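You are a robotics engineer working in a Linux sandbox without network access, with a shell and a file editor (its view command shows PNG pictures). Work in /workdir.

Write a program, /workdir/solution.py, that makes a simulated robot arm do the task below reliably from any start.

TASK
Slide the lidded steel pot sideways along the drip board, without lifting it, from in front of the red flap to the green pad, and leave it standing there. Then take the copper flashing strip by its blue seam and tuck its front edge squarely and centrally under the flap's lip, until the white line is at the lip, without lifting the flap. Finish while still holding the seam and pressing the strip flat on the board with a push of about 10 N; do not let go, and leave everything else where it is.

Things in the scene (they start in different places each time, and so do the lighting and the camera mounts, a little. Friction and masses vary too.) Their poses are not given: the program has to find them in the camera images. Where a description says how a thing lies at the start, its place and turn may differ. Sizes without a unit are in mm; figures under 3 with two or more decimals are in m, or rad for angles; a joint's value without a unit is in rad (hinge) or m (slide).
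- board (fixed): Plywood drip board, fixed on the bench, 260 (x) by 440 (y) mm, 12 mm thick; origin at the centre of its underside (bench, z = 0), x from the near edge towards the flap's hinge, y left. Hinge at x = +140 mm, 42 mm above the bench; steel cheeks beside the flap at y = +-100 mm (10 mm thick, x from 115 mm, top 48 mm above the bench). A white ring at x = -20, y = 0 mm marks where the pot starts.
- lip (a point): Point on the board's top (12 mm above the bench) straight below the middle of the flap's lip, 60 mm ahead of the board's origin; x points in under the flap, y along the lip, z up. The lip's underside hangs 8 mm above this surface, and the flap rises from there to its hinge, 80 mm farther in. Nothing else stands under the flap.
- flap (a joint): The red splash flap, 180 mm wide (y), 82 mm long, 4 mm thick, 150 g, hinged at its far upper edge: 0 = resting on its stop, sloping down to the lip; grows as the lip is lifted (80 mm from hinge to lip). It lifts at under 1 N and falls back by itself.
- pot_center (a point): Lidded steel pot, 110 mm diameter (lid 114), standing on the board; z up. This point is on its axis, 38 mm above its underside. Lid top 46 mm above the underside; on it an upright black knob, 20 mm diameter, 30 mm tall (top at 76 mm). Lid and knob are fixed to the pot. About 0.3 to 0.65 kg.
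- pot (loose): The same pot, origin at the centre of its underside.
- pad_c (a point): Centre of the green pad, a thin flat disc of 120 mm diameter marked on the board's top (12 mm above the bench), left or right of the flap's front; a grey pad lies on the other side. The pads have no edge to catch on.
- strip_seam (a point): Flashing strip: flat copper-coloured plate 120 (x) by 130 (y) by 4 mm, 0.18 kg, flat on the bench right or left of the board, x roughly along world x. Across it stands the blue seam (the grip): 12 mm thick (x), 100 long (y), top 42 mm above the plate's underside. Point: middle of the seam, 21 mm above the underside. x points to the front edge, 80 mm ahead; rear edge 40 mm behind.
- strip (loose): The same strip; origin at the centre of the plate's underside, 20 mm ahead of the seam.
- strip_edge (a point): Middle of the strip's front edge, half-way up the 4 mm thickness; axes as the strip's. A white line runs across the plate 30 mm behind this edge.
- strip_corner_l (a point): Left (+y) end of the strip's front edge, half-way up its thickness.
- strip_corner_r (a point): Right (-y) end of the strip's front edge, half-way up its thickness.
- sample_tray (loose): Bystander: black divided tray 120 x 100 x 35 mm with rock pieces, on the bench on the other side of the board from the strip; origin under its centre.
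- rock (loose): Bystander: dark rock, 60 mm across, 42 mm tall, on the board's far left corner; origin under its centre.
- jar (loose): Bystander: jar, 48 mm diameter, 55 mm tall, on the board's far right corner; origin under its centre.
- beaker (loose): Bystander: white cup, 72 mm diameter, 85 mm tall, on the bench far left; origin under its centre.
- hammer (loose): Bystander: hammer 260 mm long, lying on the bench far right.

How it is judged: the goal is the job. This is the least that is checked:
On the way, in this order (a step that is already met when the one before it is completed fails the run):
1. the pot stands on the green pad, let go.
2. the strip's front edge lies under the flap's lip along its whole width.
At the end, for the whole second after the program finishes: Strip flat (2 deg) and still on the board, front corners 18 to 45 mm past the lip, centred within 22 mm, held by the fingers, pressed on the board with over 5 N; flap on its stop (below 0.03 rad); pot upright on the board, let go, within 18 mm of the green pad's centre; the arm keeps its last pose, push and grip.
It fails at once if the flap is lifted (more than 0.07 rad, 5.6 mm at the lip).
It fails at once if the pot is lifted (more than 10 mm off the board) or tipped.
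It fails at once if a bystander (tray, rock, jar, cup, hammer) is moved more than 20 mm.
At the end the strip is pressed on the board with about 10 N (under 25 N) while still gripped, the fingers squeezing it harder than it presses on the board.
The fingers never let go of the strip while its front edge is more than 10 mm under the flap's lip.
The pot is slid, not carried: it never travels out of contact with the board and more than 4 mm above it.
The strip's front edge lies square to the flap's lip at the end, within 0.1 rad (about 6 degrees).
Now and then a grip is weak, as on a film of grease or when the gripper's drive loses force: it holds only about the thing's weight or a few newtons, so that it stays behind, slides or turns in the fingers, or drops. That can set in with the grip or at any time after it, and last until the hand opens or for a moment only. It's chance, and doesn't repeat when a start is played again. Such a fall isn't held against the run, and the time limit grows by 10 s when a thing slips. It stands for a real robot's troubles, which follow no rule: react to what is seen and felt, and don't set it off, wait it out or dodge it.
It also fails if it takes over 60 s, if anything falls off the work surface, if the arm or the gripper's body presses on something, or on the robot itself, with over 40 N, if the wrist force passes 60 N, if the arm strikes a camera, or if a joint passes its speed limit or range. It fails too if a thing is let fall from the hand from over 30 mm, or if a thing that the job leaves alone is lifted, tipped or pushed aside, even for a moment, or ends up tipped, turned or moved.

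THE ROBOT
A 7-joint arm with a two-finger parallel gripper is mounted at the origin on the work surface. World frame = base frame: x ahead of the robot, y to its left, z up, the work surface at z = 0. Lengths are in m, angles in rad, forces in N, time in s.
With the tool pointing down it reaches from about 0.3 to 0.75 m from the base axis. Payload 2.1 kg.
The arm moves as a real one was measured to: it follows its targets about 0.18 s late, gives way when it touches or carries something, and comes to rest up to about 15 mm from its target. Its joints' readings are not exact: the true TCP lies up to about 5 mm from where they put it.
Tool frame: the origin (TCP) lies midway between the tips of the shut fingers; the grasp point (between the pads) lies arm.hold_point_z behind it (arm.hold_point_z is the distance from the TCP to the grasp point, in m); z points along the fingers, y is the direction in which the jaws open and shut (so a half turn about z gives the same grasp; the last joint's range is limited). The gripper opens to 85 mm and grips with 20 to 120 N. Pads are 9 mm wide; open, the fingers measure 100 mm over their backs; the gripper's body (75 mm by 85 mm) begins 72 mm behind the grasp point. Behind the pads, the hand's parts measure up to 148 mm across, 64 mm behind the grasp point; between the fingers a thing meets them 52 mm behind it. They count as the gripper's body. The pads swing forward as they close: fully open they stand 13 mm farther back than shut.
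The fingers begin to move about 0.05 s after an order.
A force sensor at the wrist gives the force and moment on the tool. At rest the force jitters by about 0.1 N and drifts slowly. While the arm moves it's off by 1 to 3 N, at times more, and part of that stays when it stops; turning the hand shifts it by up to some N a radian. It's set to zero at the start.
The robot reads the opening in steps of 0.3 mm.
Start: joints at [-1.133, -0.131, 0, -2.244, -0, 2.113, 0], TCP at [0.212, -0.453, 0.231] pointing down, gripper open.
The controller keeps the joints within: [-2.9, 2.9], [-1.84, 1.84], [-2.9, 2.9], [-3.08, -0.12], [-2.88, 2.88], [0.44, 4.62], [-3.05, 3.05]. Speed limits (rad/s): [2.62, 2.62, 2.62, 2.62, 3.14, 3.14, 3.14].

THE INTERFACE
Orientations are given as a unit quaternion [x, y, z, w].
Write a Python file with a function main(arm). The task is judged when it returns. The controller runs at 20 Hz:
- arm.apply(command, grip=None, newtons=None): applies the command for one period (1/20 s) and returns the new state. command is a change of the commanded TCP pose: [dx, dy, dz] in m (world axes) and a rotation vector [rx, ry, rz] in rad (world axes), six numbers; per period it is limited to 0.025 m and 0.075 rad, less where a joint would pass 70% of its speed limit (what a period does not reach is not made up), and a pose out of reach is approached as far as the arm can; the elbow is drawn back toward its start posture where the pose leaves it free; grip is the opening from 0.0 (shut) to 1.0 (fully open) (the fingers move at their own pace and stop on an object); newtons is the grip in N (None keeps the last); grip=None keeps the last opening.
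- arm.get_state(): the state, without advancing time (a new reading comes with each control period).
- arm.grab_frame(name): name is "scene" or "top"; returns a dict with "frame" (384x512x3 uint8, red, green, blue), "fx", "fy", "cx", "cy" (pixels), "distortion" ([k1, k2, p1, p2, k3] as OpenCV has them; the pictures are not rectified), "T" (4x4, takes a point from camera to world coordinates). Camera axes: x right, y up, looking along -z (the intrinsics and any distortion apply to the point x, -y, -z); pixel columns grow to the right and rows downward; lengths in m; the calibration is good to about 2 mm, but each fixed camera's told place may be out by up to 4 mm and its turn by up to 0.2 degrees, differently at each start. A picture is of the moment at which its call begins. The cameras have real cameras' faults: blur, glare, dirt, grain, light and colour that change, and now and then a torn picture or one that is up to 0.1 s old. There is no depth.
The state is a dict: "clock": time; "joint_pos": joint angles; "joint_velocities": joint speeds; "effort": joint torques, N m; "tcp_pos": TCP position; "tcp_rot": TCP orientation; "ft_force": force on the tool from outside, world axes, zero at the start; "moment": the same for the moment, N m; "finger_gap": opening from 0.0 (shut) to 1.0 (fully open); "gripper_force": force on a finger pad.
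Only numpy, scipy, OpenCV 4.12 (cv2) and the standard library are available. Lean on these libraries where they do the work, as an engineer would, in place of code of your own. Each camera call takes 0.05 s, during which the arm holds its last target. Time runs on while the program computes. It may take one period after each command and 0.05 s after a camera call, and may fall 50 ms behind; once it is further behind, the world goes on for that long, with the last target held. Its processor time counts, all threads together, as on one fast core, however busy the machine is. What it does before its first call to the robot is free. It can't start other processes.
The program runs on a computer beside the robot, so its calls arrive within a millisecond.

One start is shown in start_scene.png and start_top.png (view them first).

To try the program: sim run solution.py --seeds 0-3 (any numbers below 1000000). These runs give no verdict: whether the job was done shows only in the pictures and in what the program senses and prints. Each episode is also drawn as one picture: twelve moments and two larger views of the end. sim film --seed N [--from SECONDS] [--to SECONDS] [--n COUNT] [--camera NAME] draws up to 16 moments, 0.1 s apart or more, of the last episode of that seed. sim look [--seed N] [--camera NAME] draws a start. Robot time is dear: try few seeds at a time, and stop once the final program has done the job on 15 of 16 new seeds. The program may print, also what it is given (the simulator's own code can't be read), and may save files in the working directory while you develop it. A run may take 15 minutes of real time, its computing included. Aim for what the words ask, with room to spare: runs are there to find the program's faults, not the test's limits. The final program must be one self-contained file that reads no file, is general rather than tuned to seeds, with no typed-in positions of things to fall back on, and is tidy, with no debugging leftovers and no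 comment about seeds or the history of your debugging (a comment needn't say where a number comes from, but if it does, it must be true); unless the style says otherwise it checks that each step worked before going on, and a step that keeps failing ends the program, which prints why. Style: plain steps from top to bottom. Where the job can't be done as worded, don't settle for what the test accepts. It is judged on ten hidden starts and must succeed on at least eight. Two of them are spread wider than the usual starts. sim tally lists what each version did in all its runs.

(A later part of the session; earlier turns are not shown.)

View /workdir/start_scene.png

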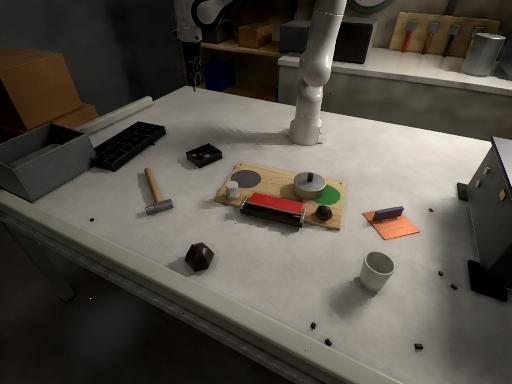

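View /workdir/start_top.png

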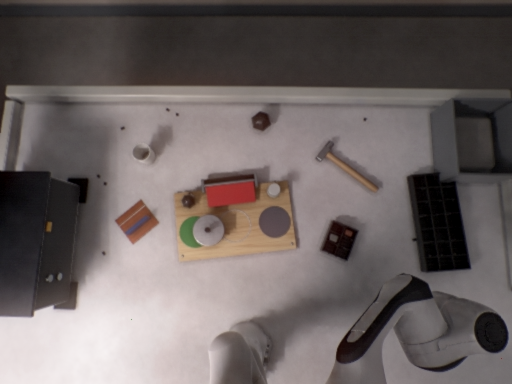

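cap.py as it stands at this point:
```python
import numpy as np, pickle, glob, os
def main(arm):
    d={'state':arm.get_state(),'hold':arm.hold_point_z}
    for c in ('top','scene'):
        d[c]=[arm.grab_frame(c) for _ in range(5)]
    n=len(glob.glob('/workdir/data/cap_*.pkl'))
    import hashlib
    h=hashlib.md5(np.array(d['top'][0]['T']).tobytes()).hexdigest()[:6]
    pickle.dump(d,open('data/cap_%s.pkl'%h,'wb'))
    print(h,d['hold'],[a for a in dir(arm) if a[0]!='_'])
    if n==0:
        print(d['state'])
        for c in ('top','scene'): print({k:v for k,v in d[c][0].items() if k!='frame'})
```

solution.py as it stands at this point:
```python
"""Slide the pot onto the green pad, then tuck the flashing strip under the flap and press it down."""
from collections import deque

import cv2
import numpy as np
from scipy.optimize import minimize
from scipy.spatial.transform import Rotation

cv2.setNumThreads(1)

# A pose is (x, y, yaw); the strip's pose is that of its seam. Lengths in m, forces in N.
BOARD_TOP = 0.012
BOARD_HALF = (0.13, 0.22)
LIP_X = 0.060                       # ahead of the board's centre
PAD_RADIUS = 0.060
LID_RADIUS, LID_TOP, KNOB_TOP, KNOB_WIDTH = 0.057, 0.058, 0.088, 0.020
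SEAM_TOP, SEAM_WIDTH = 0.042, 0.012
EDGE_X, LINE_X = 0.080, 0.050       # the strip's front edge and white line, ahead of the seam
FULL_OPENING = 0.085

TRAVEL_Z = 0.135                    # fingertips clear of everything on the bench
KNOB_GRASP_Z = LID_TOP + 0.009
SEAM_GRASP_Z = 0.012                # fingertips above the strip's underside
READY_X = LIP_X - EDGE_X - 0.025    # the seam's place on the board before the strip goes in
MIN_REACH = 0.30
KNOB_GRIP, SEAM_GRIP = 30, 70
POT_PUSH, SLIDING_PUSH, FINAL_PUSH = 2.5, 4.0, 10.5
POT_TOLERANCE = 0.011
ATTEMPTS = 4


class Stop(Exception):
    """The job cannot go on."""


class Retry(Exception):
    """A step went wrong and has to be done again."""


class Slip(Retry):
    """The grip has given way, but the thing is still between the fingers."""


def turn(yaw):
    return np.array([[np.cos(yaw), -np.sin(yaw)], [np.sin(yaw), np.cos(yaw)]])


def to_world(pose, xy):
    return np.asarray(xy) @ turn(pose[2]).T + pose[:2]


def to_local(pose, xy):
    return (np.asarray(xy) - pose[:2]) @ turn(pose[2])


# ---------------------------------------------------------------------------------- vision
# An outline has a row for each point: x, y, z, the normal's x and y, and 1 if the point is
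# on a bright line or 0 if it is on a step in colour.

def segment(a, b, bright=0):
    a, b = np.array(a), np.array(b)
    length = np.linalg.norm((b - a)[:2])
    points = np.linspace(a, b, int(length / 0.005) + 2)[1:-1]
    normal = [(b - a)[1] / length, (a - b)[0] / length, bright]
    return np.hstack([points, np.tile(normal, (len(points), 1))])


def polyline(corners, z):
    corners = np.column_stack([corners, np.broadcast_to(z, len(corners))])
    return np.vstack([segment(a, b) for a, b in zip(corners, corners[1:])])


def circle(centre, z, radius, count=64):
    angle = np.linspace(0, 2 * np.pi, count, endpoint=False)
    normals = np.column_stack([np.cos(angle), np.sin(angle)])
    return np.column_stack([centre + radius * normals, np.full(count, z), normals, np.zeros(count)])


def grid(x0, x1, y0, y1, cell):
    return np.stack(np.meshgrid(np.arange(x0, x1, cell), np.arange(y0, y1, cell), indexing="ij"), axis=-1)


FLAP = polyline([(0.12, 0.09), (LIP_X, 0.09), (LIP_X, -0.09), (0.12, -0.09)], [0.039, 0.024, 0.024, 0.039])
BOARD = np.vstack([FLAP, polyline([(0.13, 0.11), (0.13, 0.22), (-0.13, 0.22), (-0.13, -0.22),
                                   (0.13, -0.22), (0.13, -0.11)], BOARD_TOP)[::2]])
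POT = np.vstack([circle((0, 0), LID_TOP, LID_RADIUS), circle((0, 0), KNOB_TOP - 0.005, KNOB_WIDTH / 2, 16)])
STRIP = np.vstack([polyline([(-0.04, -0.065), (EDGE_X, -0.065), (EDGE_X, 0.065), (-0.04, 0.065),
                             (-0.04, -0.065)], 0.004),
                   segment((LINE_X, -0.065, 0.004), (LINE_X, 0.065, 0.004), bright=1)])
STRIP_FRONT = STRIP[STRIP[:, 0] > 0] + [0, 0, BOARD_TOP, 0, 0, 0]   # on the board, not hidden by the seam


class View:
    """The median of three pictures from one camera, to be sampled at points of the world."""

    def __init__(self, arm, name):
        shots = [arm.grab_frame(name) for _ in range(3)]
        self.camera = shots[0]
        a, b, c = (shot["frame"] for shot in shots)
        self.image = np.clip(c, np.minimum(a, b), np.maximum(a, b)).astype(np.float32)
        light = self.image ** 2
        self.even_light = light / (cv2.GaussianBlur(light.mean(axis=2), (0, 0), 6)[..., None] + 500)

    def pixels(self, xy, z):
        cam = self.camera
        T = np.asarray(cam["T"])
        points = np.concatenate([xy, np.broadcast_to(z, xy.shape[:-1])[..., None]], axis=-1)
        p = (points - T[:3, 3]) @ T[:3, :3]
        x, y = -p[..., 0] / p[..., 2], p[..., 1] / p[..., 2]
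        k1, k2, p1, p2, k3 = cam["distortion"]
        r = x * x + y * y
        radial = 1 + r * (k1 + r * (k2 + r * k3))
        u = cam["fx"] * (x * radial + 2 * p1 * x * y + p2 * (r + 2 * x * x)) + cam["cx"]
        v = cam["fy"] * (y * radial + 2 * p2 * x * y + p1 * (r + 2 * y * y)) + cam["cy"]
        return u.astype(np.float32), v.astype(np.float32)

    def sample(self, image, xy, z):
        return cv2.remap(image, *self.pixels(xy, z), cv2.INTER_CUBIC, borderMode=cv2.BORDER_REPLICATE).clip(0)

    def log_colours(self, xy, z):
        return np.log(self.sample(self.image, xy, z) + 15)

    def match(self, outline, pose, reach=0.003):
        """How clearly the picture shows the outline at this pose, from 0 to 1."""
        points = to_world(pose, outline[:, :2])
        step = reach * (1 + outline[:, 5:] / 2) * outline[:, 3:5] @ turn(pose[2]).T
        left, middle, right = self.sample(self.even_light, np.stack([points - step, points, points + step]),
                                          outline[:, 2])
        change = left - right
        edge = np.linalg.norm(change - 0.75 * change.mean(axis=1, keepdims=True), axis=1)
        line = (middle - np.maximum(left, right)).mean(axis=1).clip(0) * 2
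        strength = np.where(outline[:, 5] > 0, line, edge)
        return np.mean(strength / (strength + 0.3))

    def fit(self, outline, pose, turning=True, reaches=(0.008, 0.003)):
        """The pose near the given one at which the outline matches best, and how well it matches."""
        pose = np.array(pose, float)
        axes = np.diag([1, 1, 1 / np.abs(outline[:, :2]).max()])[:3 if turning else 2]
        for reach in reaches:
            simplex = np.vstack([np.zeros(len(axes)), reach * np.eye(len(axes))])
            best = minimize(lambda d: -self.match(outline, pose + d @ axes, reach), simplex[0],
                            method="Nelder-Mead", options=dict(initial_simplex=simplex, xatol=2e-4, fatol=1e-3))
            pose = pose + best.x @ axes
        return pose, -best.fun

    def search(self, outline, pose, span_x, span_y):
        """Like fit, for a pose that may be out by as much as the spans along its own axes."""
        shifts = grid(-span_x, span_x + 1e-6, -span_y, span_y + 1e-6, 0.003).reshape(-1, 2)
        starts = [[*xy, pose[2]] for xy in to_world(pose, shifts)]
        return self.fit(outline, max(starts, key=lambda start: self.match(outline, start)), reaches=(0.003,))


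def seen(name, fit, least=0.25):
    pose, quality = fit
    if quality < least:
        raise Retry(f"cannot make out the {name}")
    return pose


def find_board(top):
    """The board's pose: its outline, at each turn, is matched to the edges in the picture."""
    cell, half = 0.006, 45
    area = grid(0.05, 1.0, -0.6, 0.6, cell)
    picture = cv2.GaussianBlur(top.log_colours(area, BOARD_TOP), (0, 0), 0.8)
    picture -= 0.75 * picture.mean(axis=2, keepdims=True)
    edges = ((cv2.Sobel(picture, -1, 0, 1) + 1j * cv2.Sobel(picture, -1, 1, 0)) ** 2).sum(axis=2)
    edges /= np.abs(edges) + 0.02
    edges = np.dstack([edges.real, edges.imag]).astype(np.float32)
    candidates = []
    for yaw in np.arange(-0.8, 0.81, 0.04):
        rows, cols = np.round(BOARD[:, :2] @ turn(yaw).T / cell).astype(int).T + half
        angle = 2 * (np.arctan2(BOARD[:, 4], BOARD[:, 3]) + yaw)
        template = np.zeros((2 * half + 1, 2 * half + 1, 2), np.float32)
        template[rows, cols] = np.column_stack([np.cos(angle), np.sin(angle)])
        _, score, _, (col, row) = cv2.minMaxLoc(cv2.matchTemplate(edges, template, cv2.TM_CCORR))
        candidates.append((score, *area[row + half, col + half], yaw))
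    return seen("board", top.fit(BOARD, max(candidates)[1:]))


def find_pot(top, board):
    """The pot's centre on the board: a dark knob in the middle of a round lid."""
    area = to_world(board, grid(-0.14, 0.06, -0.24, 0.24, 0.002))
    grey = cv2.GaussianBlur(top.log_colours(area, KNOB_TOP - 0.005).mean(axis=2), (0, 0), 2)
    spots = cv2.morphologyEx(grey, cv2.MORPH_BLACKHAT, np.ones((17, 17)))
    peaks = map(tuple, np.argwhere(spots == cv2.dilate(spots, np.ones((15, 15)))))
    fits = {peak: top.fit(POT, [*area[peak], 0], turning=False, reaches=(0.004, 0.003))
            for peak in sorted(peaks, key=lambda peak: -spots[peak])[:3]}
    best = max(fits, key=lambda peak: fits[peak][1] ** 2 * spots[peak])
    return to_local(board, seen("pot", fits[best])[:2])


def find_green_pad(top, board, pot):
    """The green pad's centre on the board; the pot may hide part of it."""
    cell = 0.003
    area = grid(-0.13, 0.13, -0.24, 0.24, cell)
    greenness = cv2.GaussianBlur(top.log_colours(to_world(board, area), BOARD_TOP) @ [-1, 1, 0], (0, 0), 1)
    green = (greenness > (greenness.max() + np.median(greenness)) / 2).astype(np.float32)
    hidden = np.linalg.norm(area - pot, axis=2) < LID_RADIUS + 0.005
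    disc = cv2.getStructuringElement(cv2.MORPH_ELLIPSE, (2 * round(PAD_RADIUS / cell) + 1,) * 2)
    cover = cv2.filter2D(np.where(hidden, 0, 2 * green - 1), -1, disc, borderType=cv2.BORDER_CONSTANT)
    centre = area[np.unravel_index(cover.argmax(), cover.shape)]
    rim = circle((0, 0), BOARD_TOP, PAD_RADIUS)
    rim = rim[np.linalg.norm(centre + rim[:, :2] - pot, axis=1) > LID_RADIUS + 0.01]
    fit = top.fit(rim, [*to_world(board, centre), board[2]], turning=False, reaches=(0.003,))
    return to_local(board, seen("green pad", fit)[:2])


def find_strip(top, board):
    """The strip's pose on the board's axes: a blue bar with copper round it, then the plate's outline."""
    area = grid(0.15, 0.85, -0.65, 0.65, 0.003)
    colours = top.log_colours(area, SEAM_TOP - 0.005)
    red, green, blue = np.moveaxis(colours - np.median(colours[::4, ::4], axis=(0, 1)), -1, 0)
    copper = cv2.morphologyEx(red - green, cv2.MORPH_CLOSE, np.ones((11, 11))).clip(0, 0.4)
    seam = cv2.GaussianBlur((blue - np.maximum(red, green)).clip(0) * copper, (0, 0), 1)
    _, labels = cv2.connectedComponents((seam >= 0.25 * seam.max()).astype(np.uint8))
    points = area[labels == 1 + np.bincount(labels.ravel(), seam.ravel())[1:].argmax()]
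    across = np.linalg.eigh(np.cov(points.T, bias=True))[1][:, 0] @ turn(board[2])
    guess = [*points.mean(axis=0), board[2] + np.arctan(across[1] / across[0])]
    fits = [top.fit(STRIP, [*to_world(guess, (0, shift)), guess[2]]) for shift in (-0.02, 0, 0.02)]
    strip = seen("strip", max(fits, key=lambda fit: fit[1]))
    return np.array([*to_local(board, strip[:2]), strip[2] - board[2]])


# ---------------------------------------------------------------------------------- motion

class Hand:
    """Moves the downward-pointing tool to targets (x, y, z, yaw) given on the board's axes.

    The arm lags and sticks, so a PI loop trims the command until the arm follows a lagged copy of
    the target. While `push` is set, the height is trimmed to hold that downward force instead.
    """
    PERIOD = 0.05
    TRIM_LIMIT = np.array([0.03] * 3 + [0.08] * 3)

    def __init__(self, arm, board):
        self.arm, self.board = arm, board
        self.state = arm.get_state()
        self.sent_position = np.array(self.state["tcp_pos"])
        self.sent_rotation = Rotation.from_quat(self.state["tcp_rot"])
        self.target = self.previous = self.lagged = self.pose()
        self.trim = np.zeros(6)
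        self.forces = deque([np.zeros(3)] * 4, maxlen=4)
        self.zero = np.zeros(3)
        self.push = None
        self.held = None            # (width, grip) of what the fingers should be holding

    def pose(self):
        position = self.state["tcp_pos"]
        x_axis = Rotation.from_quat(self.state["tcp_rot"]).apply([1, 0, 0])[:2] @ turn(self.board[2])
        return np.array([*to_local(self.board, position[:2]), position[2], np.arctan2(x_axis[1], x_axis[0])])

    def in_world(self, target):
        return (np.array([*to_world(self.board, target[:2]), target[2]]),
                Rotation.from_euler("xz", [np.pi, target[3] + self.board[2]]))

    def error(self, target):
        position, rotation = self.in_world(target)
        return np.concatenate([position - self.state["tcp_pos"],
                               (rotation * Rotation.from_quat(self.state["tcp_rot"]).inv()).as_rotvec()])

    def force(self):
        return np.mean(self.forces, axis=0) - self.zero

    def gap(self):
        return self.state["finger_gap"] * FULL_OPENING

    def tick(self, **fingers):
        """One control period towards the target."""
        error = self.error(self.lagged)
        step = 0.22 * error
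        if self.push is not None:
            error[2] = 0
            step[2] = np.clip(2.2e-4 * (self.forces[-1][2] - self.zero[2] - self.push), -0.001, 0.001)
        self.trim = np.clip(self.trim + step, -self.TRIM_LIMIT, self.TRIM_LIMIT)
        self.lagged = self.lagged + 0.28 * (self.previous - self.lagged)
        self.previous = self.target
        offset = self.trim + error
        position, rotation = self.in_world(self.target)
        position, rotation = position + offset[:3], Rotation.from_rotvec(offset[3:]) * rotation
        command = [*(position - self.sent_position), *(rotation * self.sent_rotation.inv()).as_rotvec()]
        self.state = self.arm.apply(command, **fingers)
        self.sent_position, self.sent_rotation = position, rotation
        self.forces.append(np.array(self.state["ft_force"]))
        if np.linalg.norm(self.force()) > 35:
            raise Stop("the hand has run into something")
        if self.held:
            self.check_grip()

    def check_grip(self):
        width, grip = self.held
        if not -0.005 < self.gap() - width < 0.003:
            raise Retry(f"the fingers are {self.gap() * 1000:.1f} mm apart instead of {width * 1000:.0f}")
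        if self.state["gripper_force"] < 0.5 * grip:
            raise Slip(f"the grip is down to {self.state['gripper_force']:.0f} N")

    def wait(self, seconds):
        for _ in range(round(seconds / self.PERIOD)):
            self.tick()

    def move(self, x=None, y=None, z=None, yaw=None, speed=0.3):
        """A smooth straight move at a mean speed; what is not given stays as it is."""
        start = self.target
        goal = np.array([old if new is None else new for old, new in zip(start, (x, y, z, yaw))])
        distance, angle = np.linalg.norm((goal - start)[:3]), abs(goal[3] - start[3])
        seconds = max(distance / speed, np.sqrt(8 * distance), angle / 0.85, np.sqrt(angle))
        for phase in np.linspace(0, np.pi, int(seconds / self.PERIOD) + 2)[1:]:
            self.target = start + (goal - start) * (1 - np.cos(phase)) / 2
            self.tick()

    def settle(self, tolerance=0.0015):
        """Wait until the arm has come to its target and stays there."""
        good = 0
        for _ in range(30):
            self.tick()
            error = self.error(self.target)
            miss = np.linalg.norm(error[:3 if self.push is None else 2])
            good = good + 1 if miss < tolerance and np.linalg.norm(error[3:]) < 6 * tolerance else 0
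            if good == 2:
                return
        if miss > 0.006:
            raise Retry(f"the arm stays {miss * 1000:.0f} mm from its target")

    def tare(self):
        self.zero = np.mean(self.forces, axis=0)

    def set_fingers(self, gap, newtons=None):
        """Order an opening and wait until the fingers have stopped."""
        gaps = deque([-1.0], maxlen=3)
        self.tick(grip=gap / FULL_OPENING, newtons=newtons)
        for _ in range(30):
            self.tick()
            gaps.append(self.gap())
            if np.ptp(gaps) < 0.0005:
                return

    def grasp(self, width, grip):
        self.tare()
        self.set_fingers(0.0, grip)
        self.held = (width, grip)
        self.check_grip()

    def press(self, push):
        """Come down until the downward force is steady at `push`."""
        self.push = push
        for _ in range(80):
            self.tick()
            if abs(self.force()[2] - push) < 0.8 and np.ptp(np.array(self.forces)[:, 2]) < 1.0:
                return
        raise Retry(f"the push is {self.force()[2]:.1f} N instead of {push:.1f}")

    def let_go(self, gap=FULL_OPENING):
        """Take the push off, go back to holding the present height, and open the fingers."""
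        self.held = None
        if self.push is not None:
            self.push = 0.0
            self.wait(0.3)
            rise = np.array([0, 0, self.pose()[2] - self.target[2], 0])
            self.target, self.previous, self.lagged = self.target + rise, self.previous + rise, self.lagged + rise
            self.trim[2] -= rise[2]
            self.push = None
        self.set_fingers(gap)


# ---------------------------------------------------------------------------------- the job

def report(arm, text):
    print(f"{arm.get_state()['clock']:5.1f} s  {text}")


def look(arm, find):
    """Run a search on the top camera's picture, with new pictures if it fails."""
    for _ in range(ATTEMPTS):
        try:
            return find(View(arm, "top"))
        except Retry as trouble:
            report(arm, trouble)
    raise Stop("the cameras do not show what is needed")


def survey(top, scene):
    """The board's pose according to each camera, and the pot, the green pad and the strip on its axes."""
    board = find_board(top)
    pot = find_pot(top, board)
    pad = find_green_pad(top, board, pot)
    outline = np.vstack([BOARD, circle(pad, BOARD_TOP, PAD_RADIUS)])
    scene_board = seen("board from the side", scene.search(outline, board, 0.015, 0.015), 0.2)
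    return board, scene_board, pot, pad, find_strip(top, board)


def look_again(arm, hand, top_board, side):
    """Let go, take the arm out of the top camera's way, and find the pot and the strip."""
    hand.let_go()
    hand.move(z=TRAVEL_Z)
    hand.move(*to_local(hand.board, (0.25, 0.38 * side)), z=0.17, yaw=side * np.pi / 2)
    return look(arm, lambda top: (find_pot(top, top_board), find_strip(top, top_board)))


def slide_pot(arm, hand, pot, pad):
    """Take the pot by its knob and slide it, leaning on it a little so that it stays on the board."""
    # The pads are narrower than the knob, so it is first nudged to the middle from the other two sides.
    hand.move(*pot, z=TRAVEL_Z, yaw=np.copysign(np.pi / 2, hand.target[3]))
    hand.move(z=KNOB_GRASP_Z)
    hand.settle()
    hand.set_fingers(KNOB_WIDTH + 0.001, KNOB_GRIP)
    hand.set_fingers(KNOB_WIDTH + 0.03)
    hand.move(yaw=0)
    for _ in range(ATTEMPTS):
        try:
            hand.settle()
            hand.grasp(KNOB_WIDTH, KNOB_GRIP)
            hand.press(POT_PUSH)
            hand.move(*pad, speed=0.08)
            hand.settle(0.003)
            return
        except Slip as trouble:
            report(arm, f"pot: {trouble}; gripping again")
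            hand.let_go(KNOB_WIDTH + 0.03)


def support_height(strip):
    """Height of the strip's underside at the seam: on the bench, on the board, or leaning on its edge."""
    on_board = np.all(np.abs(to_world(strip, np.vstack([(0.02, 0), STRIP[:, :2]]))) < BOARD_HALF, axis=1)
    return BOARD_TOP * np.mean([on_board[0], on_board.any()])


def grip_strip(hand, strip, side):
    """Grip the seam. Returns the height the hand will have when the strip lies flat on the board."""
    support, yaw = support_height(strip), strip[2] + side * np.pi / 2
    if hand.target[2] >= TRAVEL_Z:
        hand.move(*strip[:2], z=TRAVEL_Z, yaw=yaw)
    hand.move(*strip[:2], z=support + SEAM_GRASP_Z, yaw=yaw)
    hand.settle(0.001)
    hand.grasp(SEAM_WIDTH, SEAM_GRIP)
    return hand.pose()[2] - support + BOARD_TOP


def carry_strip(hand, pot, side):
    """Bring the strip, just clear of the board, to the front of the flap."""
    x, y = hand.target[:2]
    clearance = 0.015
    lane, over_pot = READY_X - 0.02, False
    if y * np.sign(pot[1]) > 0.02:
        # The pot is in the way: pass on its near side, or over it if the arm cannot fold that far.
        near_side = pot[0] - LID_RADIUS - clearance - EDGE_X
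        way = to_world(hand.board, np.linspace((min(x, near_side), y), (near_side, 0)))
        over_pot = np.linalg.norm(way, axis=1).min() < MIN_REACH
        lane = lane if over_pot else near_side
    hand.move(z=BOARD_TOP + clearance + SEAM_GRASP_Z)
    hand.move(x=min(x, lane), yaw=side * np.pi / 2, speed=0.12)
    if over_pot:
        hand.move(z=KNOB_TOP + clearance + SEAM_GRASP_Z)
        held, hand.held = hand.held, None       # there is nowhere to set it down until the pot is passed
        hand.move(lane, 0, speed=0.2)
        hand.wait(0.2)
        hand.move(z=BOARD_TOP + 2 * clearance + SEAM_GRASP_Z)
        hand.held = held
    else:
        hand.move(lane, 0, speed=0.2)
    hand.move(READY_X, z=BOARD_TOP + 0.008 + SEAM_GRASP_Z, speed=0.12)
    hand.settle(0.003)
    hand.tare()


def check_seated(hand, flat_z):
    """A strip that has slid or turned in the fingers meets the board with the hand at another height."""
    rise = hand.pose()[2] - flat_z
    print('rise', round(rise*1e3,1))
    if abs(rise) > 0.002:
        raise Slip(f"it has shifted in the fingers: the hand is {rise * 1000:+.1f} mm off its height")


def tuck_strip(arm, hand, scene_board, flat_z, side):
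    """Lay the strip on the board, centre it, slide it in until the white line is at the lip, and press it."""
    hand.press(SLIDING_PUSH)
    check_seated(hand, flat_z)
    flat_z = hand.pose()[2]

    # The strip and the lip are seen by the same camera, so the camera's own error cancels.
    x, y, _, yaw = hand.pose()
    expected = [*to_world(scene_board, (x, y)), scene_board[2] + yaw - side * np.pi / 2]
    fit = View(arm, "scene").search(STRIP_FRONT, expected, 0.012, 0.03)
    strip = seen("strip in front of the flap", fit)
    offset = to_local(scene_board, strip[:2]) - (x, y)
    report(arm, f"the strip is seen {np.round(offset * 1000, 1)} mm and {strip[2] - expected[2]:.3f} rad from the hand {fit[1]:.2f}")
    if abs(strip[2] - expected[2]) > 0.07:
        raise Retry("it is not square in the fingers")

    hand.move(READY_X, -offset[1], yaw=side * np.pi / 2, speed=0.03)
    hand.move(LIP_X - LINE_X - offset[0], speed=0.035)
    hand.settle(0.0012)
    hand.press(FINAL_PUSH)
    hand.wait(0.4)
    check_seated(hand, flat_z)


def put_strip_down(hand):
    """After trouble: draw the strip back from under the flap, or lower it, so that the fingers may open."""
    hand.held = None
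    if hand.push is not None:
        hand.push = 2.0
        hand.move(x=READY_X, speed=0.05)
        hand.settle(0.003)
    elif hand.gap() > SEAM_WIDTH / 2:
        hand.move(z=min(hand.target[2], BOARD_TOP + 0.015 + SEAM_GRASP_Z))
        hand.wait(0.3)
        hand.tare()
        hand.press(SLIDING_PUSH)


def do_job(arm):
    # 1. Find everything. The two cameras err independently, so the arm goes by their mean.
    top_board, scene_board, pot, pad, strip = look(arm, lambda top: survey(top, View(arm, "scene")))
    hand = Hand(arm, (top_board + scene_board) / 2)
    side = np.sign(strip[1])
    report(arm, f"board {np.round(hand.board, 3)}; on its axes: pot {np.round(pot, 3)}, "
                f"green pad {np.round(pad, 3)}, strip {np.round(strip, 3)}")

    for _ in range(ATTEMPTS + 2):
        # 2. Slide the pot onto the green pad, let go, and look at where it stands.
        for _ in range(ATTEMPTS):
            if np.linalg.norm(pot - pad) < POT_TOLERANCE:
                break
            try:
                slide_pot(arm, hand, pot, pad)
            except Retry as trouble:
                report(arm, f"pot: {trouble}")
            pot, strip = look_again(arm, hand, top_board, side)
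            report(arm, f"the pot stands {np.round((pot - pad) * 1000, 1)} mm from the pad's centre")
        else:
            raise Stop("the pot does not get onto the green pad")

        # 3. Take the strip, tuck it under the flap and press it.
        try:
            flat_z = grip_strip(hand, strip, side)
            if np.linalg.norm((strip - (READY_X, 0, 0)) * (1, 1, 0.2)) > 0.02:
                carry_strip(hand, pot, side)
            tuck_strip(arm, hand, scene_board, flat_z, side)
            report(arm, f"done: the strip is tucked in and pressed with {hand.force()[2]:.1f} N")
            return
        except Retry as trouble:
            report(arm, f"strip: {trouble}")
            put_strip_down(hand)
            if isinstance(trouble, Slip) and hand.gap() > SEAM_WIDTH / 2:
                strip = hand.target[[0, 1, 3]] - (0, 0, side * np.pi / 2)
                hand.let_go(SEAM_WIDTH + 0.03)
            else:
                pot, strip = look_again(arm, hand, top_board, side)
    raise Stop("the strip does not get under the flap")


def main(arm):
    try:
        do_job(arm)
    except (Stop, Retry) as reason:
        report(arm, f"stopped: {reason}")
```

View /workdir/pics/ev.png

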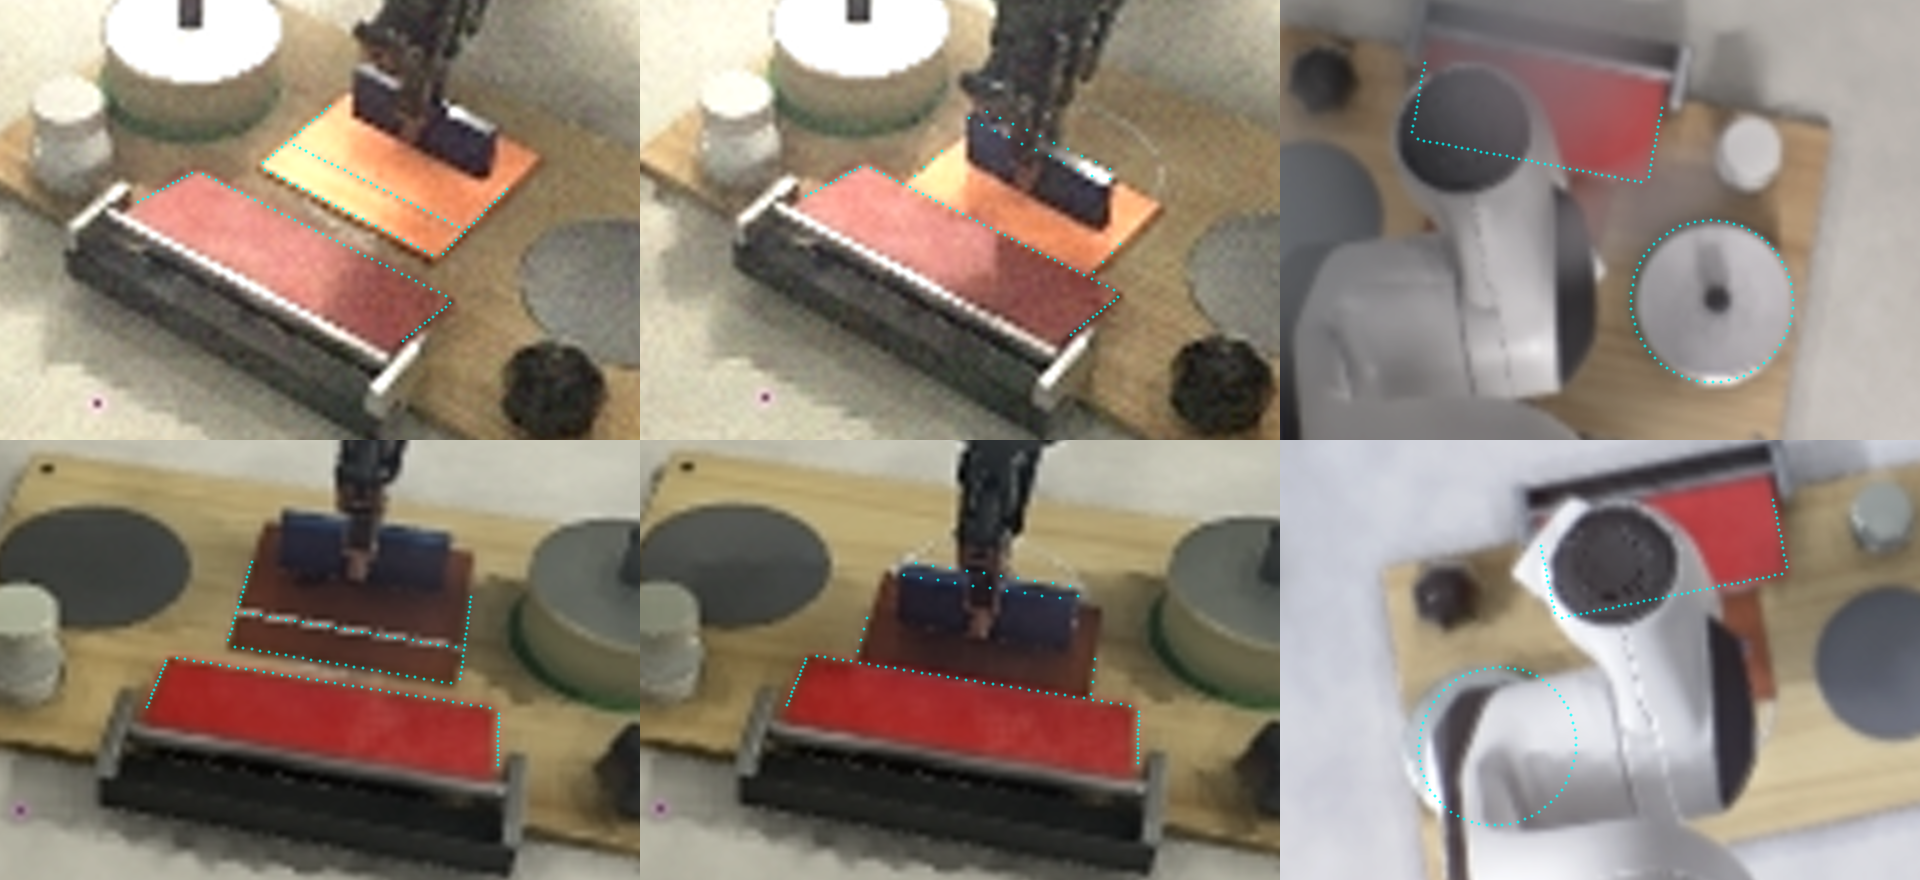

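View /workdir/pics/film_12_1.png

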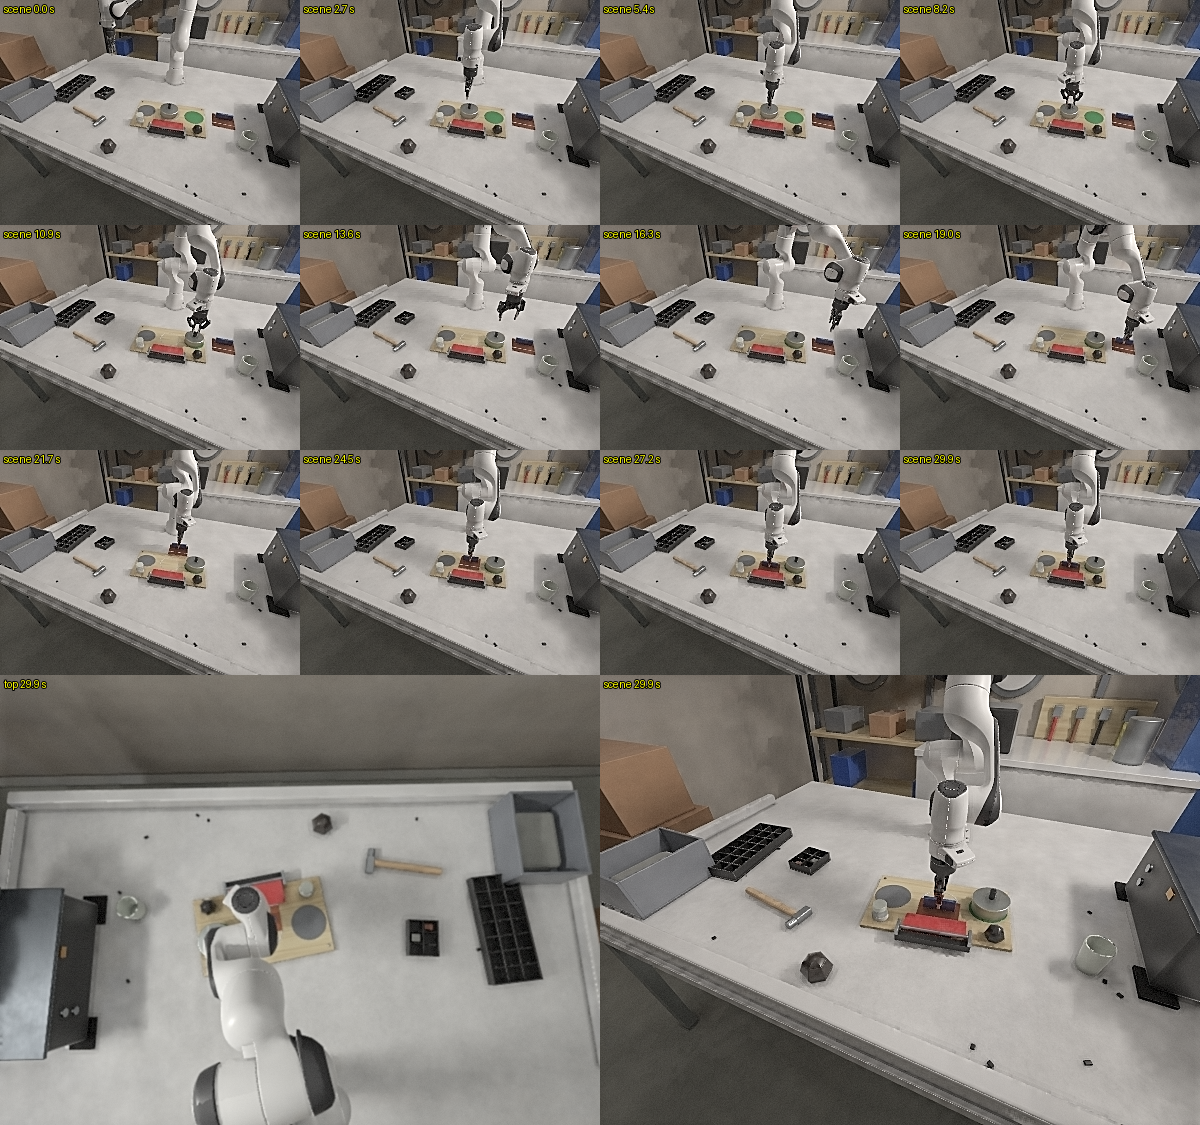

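```bash
cd /workdir; cat > ed.py <<'E'
s=open('solution.py').read()
def rep(a,b):
    global s
    assert s.count(a)==1,a
    s=s.replace(a,b)
rep("    TRIM_LIMIT = np.array([0.03] * 3 + [0.08] * 3)","    TRIM_LIMIT = np.array([0.03, 0.03, 0.06, 0.08, 0.08, 0.08])\n    CATCH_UP = np.array([0.25, 0.28, 0.19, 0.28])       # share of its lag the arm makes up in a period")
rep("step = 0.22 * error","step = 0.16 * error")
rep("self.lagged + 0.28 *","self.lagged + self.CATCH_UP *")
rep("self.trim + error\n","self.trim + 0.5 * error\n")
rep("np.sqrt(8 * distance)","np.sqrt(16 * distance)")
rep("""    hand.move(x=min(x, lane), yaw""","""    hand.wait(0.4)
    print('weight',hand.force().round(1))
    hand.move(x=min(x, lane), yaw""")
rep("BOARD_TOP + 0.008 + SEAM_GRASP_Z, speed=0.12","BOARD_TOP + 0.008 + SEAM_GRASP_Z, speed=0.1")
rep("""    if abs(strip[2] - expected[2]) > 0.07:
        raise Retry("it is not square in the fingers")""","""    if abs(offset[1]) > 0.018 or abs(strip[2] - expected[2]) > 0.07:
        raise Retry("it is not square and central in the fingers")""")
open('solution.py','w').write(s)
E
python3 ed.py; mkdir -p data/old; mv data/cap_* data/old; sed -i 's/range(5)/range(3)/;s/if n==0/if 0/;s/print(h,.*/print(h)/' cap.py; sim run cap.py --seeds 100-131 | grep -E '^seed|^    ' | paste - - | awk '{printf "%s %s  ",$2,$NF}'; echo; python3 tv.py
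```

```text
100: ea83d9  101: 42bafd  102: a8f0fd  103: 7387cb  104: 73b006  105: a7804c  106: 708aec  107: 2b3919  108: 590f3c  109: 3ca378  110: 85a9a0  111: 6a69f2  112: 531eb1  113: 146575  114: 314dd4  115: 03818d  116: 7d3356  117: 87b5fa  118: 3125d7  119: 2bc1cb  120: 244ad5  121: 73ccb9  122: 2192e2  123: e4f598  124: dd7b9f  125: e95778  126: 227735  127: ff246a  128: f66520  129: bf77a9  130: e37c54  131: 6f035f  
0.43 0.44 0.6 0.37 0.52 03818d [481.7  43.2 127.7] [ 3.8 -4.6 -1.6] [-35.9  25.1] [-30.5 150.7] [-166.4 -433.7  -82.5] 0.22 flap [ 0.2  0.9 -4.4] [-1.  -0.2 -2.9]
0.5 0.5 0.61 0.4 0.52 146575 [513.6  59.1  45. ] [-5.3 -0.1 -4.6] [-31.1  97.3] [-20.  158.6] [ -25.  -326.1  -12.2] 0.2 flap [ 1.5  2.2 -7.6] [ 2.7 -3.4 24.8]
0.45 0.46 0.63 0.42 0.47 2192e2 [ 565.4  -42.5 -123. ] [6.4 1.3 3.7] [-27.7  16.4] [-14.7 153.6] [-183.9  420.1   -5.9] 0.2 flap [ 1.3 -0.1 -3.3] [-0.9  4.  -5.1]
0.47 0.43 0.62 0.44 0.55 227735 [506.1  50.2 191.3] [-1.3  6.2 -5.1] [-40.7   0.4] [ -10.5 -153.2] [-183.3 -435.2  -96.3] 0.2 flap [ 1.3 -0.1  8.4] [-0.6  1.  -0. ]
0.44 0.5 0.58 0.44 0.58 244ad5 [563.8 -83.2  67.1] [ -1.    1.5 -11.3] [-46.5 -83.2] [ -22.7 -150.2] [ -81.1  430.1 -752.3] 0.2 flap [  1.   1. -16.] [-2.7 -0.4 -5.3]
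0.49 0.48 0.62 0.39 0.56 2b3919 [507.3 -12.7  93.3] [5.8 3.2 2.3] [-43.4 -17.4] [ -10.1 -154.9] [ -50.8  367.7 -468.9] 0.22 flap [ 0.2  0.9 -3.5] [-1.1  3.2  6. ]
0.47 0.47 0.62 0.42 0.55 2bc1cb [ 498.9  109.3 -141.6] [-2.9 -8.2 -3.3] [-32.5  78. ] [ -30.1 -152.6] [ -98.5 -450.7  126.8] 0.19 flap [ 0.9  0.9 -7.8] [ 0.2 -0.5  1.5]
0.43 0.45 0.59 0.32 0.56 3125d7 [ 535.7   26.3 -115.5] [ 1.8 -0.3  5.3] [-21.4 -28.5] [-18.6 150.3] [-121.   367.4  731.4] 0.19 flap [1.5 0.1 1.8] [  0.5   1.  -22.7]
0.49 0.49 0.64 0.49 0.56 314dd4 [541.9  24.9  80.9] [0.2 7.  3.1] [-32.6  12.4] [-17.5 153.8] [-138.6  311.9   35.9] 0.19 flap [1.2 0.2 0. ] [ 2.3 -3.4 -4.7]
0.46 0.46 0.61 0.45 0.56 3ca378 [441.5  56.2 -63.2] [ 1.5  9.7 -7. ] [-22.3   7. ] [-17.6 151.1] [-99.3 334.9  23.9] 0.19 flap [ 0.4 -0.   0.8] [ 0.2 -2.8 -3.2]
0.48 0.49 0.62 0.44 0.53 42bafd [572.4  57.9  35.5] [3.6 0.4 6.2] [ -31.8 -104.3] [-24.  157.3] [ -91.6 -321.8  -61.9] 0.19 flap [  1.3   1.7 -22.3] [-0.4 -0.2 -5.3]
0.51 0.46 0.64 0.48 0.53 531eb1 [ 511.5   43.  -193.7] [ 1.3 -6.7  0.5] [-34.8  21.9] [ -25.3 -155.6] [   9.5 -472.3  730.5] 0.19 flap [ 1.2 -0.5  4. ] [0.2 0.3 1.1]
0.48 0.51 0.64 0.44 0.56 590f3c [523.6  85.1 -58.2] [-4.1  1.8 -7.5] [-31.  60.] [-25.3 151.2] [-154.9  358.3  292.1] 0.19 flap [ 0.6  1.1 -5.1] [ 3.1 -4.3 45.6]
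0.49 0.48 0.68 0.48 0.52 6a69f2 [475.5  37.9  59.7] [-1.1  5.7 -2.6] [-42.1 -33.3] [-14.6 150.9] [-68.1 427.1 228.7] 0.2 flap [ 0.8  0.7 -3.1] [ 1.  -2.1  5.7]
0.48 0.51 0.61 0.39 0.57 6f035f [ 451.8   20.9 -137.5] [ 9.5  1.3 -0.1] [ -20.5 -111.8] [ -19.1 -152.5] [-174.8  321.9  251.4] 0.19 flap [ 0.7 -0.1 -3.9] [ 6.6 -1.8 -4.9]
0.48 0.51 0.6 0.47 0.53 708aec [478.4 -26.5 -16.5] [-1.9 -0.5  5.2] [-31.2 -75.2] [ -26.7 -155.8] [-149.9 -329.7 -346.5] 0.19 flap [ 1.  -1.3 12.8] [ 0.2  0.8 -2.8]
0.49 0.49 0.63 0.5 0.55 7387cb [ 551.8 -101.5  144.4] [  0.9 -11.6   1.4] [-37.6  34.6] [ -16.5 -152.4] [-282.9 -155.    56.5] 0.19 flap [ 1.3 -0.3  4.1] [7.4 0.2 1.1]
0.48 0.49 0.65 0.48 0.56 73b006 [ 483.1   12.2 -150.8] [ 4.7 -0.1  2.5] [-44.2 -22.1] [ -22.3 -152.7] [ -44.3 -480.2  519.2] 0.2 flap [ 0.6  0.4 -5.9] [ 0.2  1.6 -5.1]
0.48 0.5 0.59 0.38 0.54 73ccb9 [499.3 -62.5  28. ] [4.7 6.9 6. ] [-39.2 128.1] [-18.2 156.3] [-153.5 -381.7 -268.5] 0.19 flap [ 1.3  0.5 -3. ] [ 1.3 -2.5 18.4]
0.42 0.46 0.5 0.43 0.47 7d3356 [479.9 -85.  178.1] [ 1.7 -0.3 -1.6] [-36.7 -80.7] [ -20.2 -156.2] [-95.3 430.  314.9] 0.19 flap [ 0.  -0.2 -0.5] [-0.   0.5 -6.2]
0.46 0.44 0.62 0.4 0.52 85a9a0 [516.2  39.2  -2.7] [13.4  5.4 -2.3] [-30.7 -32.4] [ -14.9 -157. ] [-112.8  397.2  106.4] 0.19 flap [  1.8   3.  -24.4] [-0.9 -0.   0.3]
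0.5 0.54 0.59 0.4 0.57 87b5fa [491.3  91.7 -65. ] [-0.9 -5.1  4.2] [ -15.5 -132.1] [ -21.7 -156.6] [ -58.6 -520.8 -328.8] 0.19 flap [ 1.1 -0.1  1.6] [0.7 2.7 1.7]
0.46 0.44 0.58 0.49 0.55 a7804c [570.1  17.8  -0.3] [-12.3 -11.2   2.8] [-28.6  45.9] [ -19.4 -152.7] [-171.  -323.9 -124.9] 0.2 flap [0.8 0.2 5.2] [  3.1   3.4 -46.3]
0.45 0.47 0.63 0.52 0.56 a8f0fd [510.7  40.9 -79.8] [-4.7 -4.8  7.7] [-58.7   9.1] [-17.1 153.9] [-113.8  353.5  622.5] 0.2 flap [ 1.5  0.9 -6.7] [  0.2   3.2 -18.4]
0.47 0.5 0.62 0.46 0.55 bf77a9 [472.1 -56.5 159.1] [ 5.3 -4.6 -6.2] [-13.6 -18.1] [ -23.  -150.4] [-145.4 -398.1 -280.2] 0.2 flap [1.2 0.  4. ] [ 2.7  1.9 28.4]
0.46 0.46 0.62 0.46 0.56 dd7b9f [553.7 122.1  96.1] [-8.7  5.3  0.4] [-41.5   6.1] [ -17.6 -154.8] [-153.9  335.2 -143.1] 0.2 flap [ 0.8  0.5 -1.4] [ 0.   0.  -1.6]
0.47 0.45 0.62 0.37 0.54 e37c54 [ 486.2 -103.   -39.9] [-4.4 -3.8  0.8] [-31.3  44.8] [ -18.9 -152.2] [ -68.2 -364.1  533.8] 0.2 flap [  1.1   1.2 -15.7] [ 1.  -0.2  3. ]
0.45 0.46 0.45 0.48 0.2 
Traceback (most recent call last):
  File "/workdir/tv.py", line 27, in <module>
    b,bs,pot,pad,st=survey(View(a,'top'),View(a,'scene'));t=time.time()-t
                    ~~~~~~^^^^^^^^^^^^^^^^^^^^^^^^^^^^^^^
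  File "/workdir/solution.py", line 388, in survey
    return board, scene_board, pot, pad, find_strip(top, board)
                                         ~~~~~~~~~~^^^^^^^^^^^^
  File "/workdir/solution.py", line 220, in find_strip
    strip = seen("strip", max(fits, key=lambda fit: fit[1]))
  File "/workdir/tv.py", line 22, in sn
    def sn(n,f,l=.25): print(round(f[1],2),end=' ');return _s(n,f,l)
                                                           ~~^^^^^^^
  File "/workdir/solution.py", line 156, in seen
    raise Retry(f"cannot make out the {name}")
solution.Retry: cannot make out the strip
```

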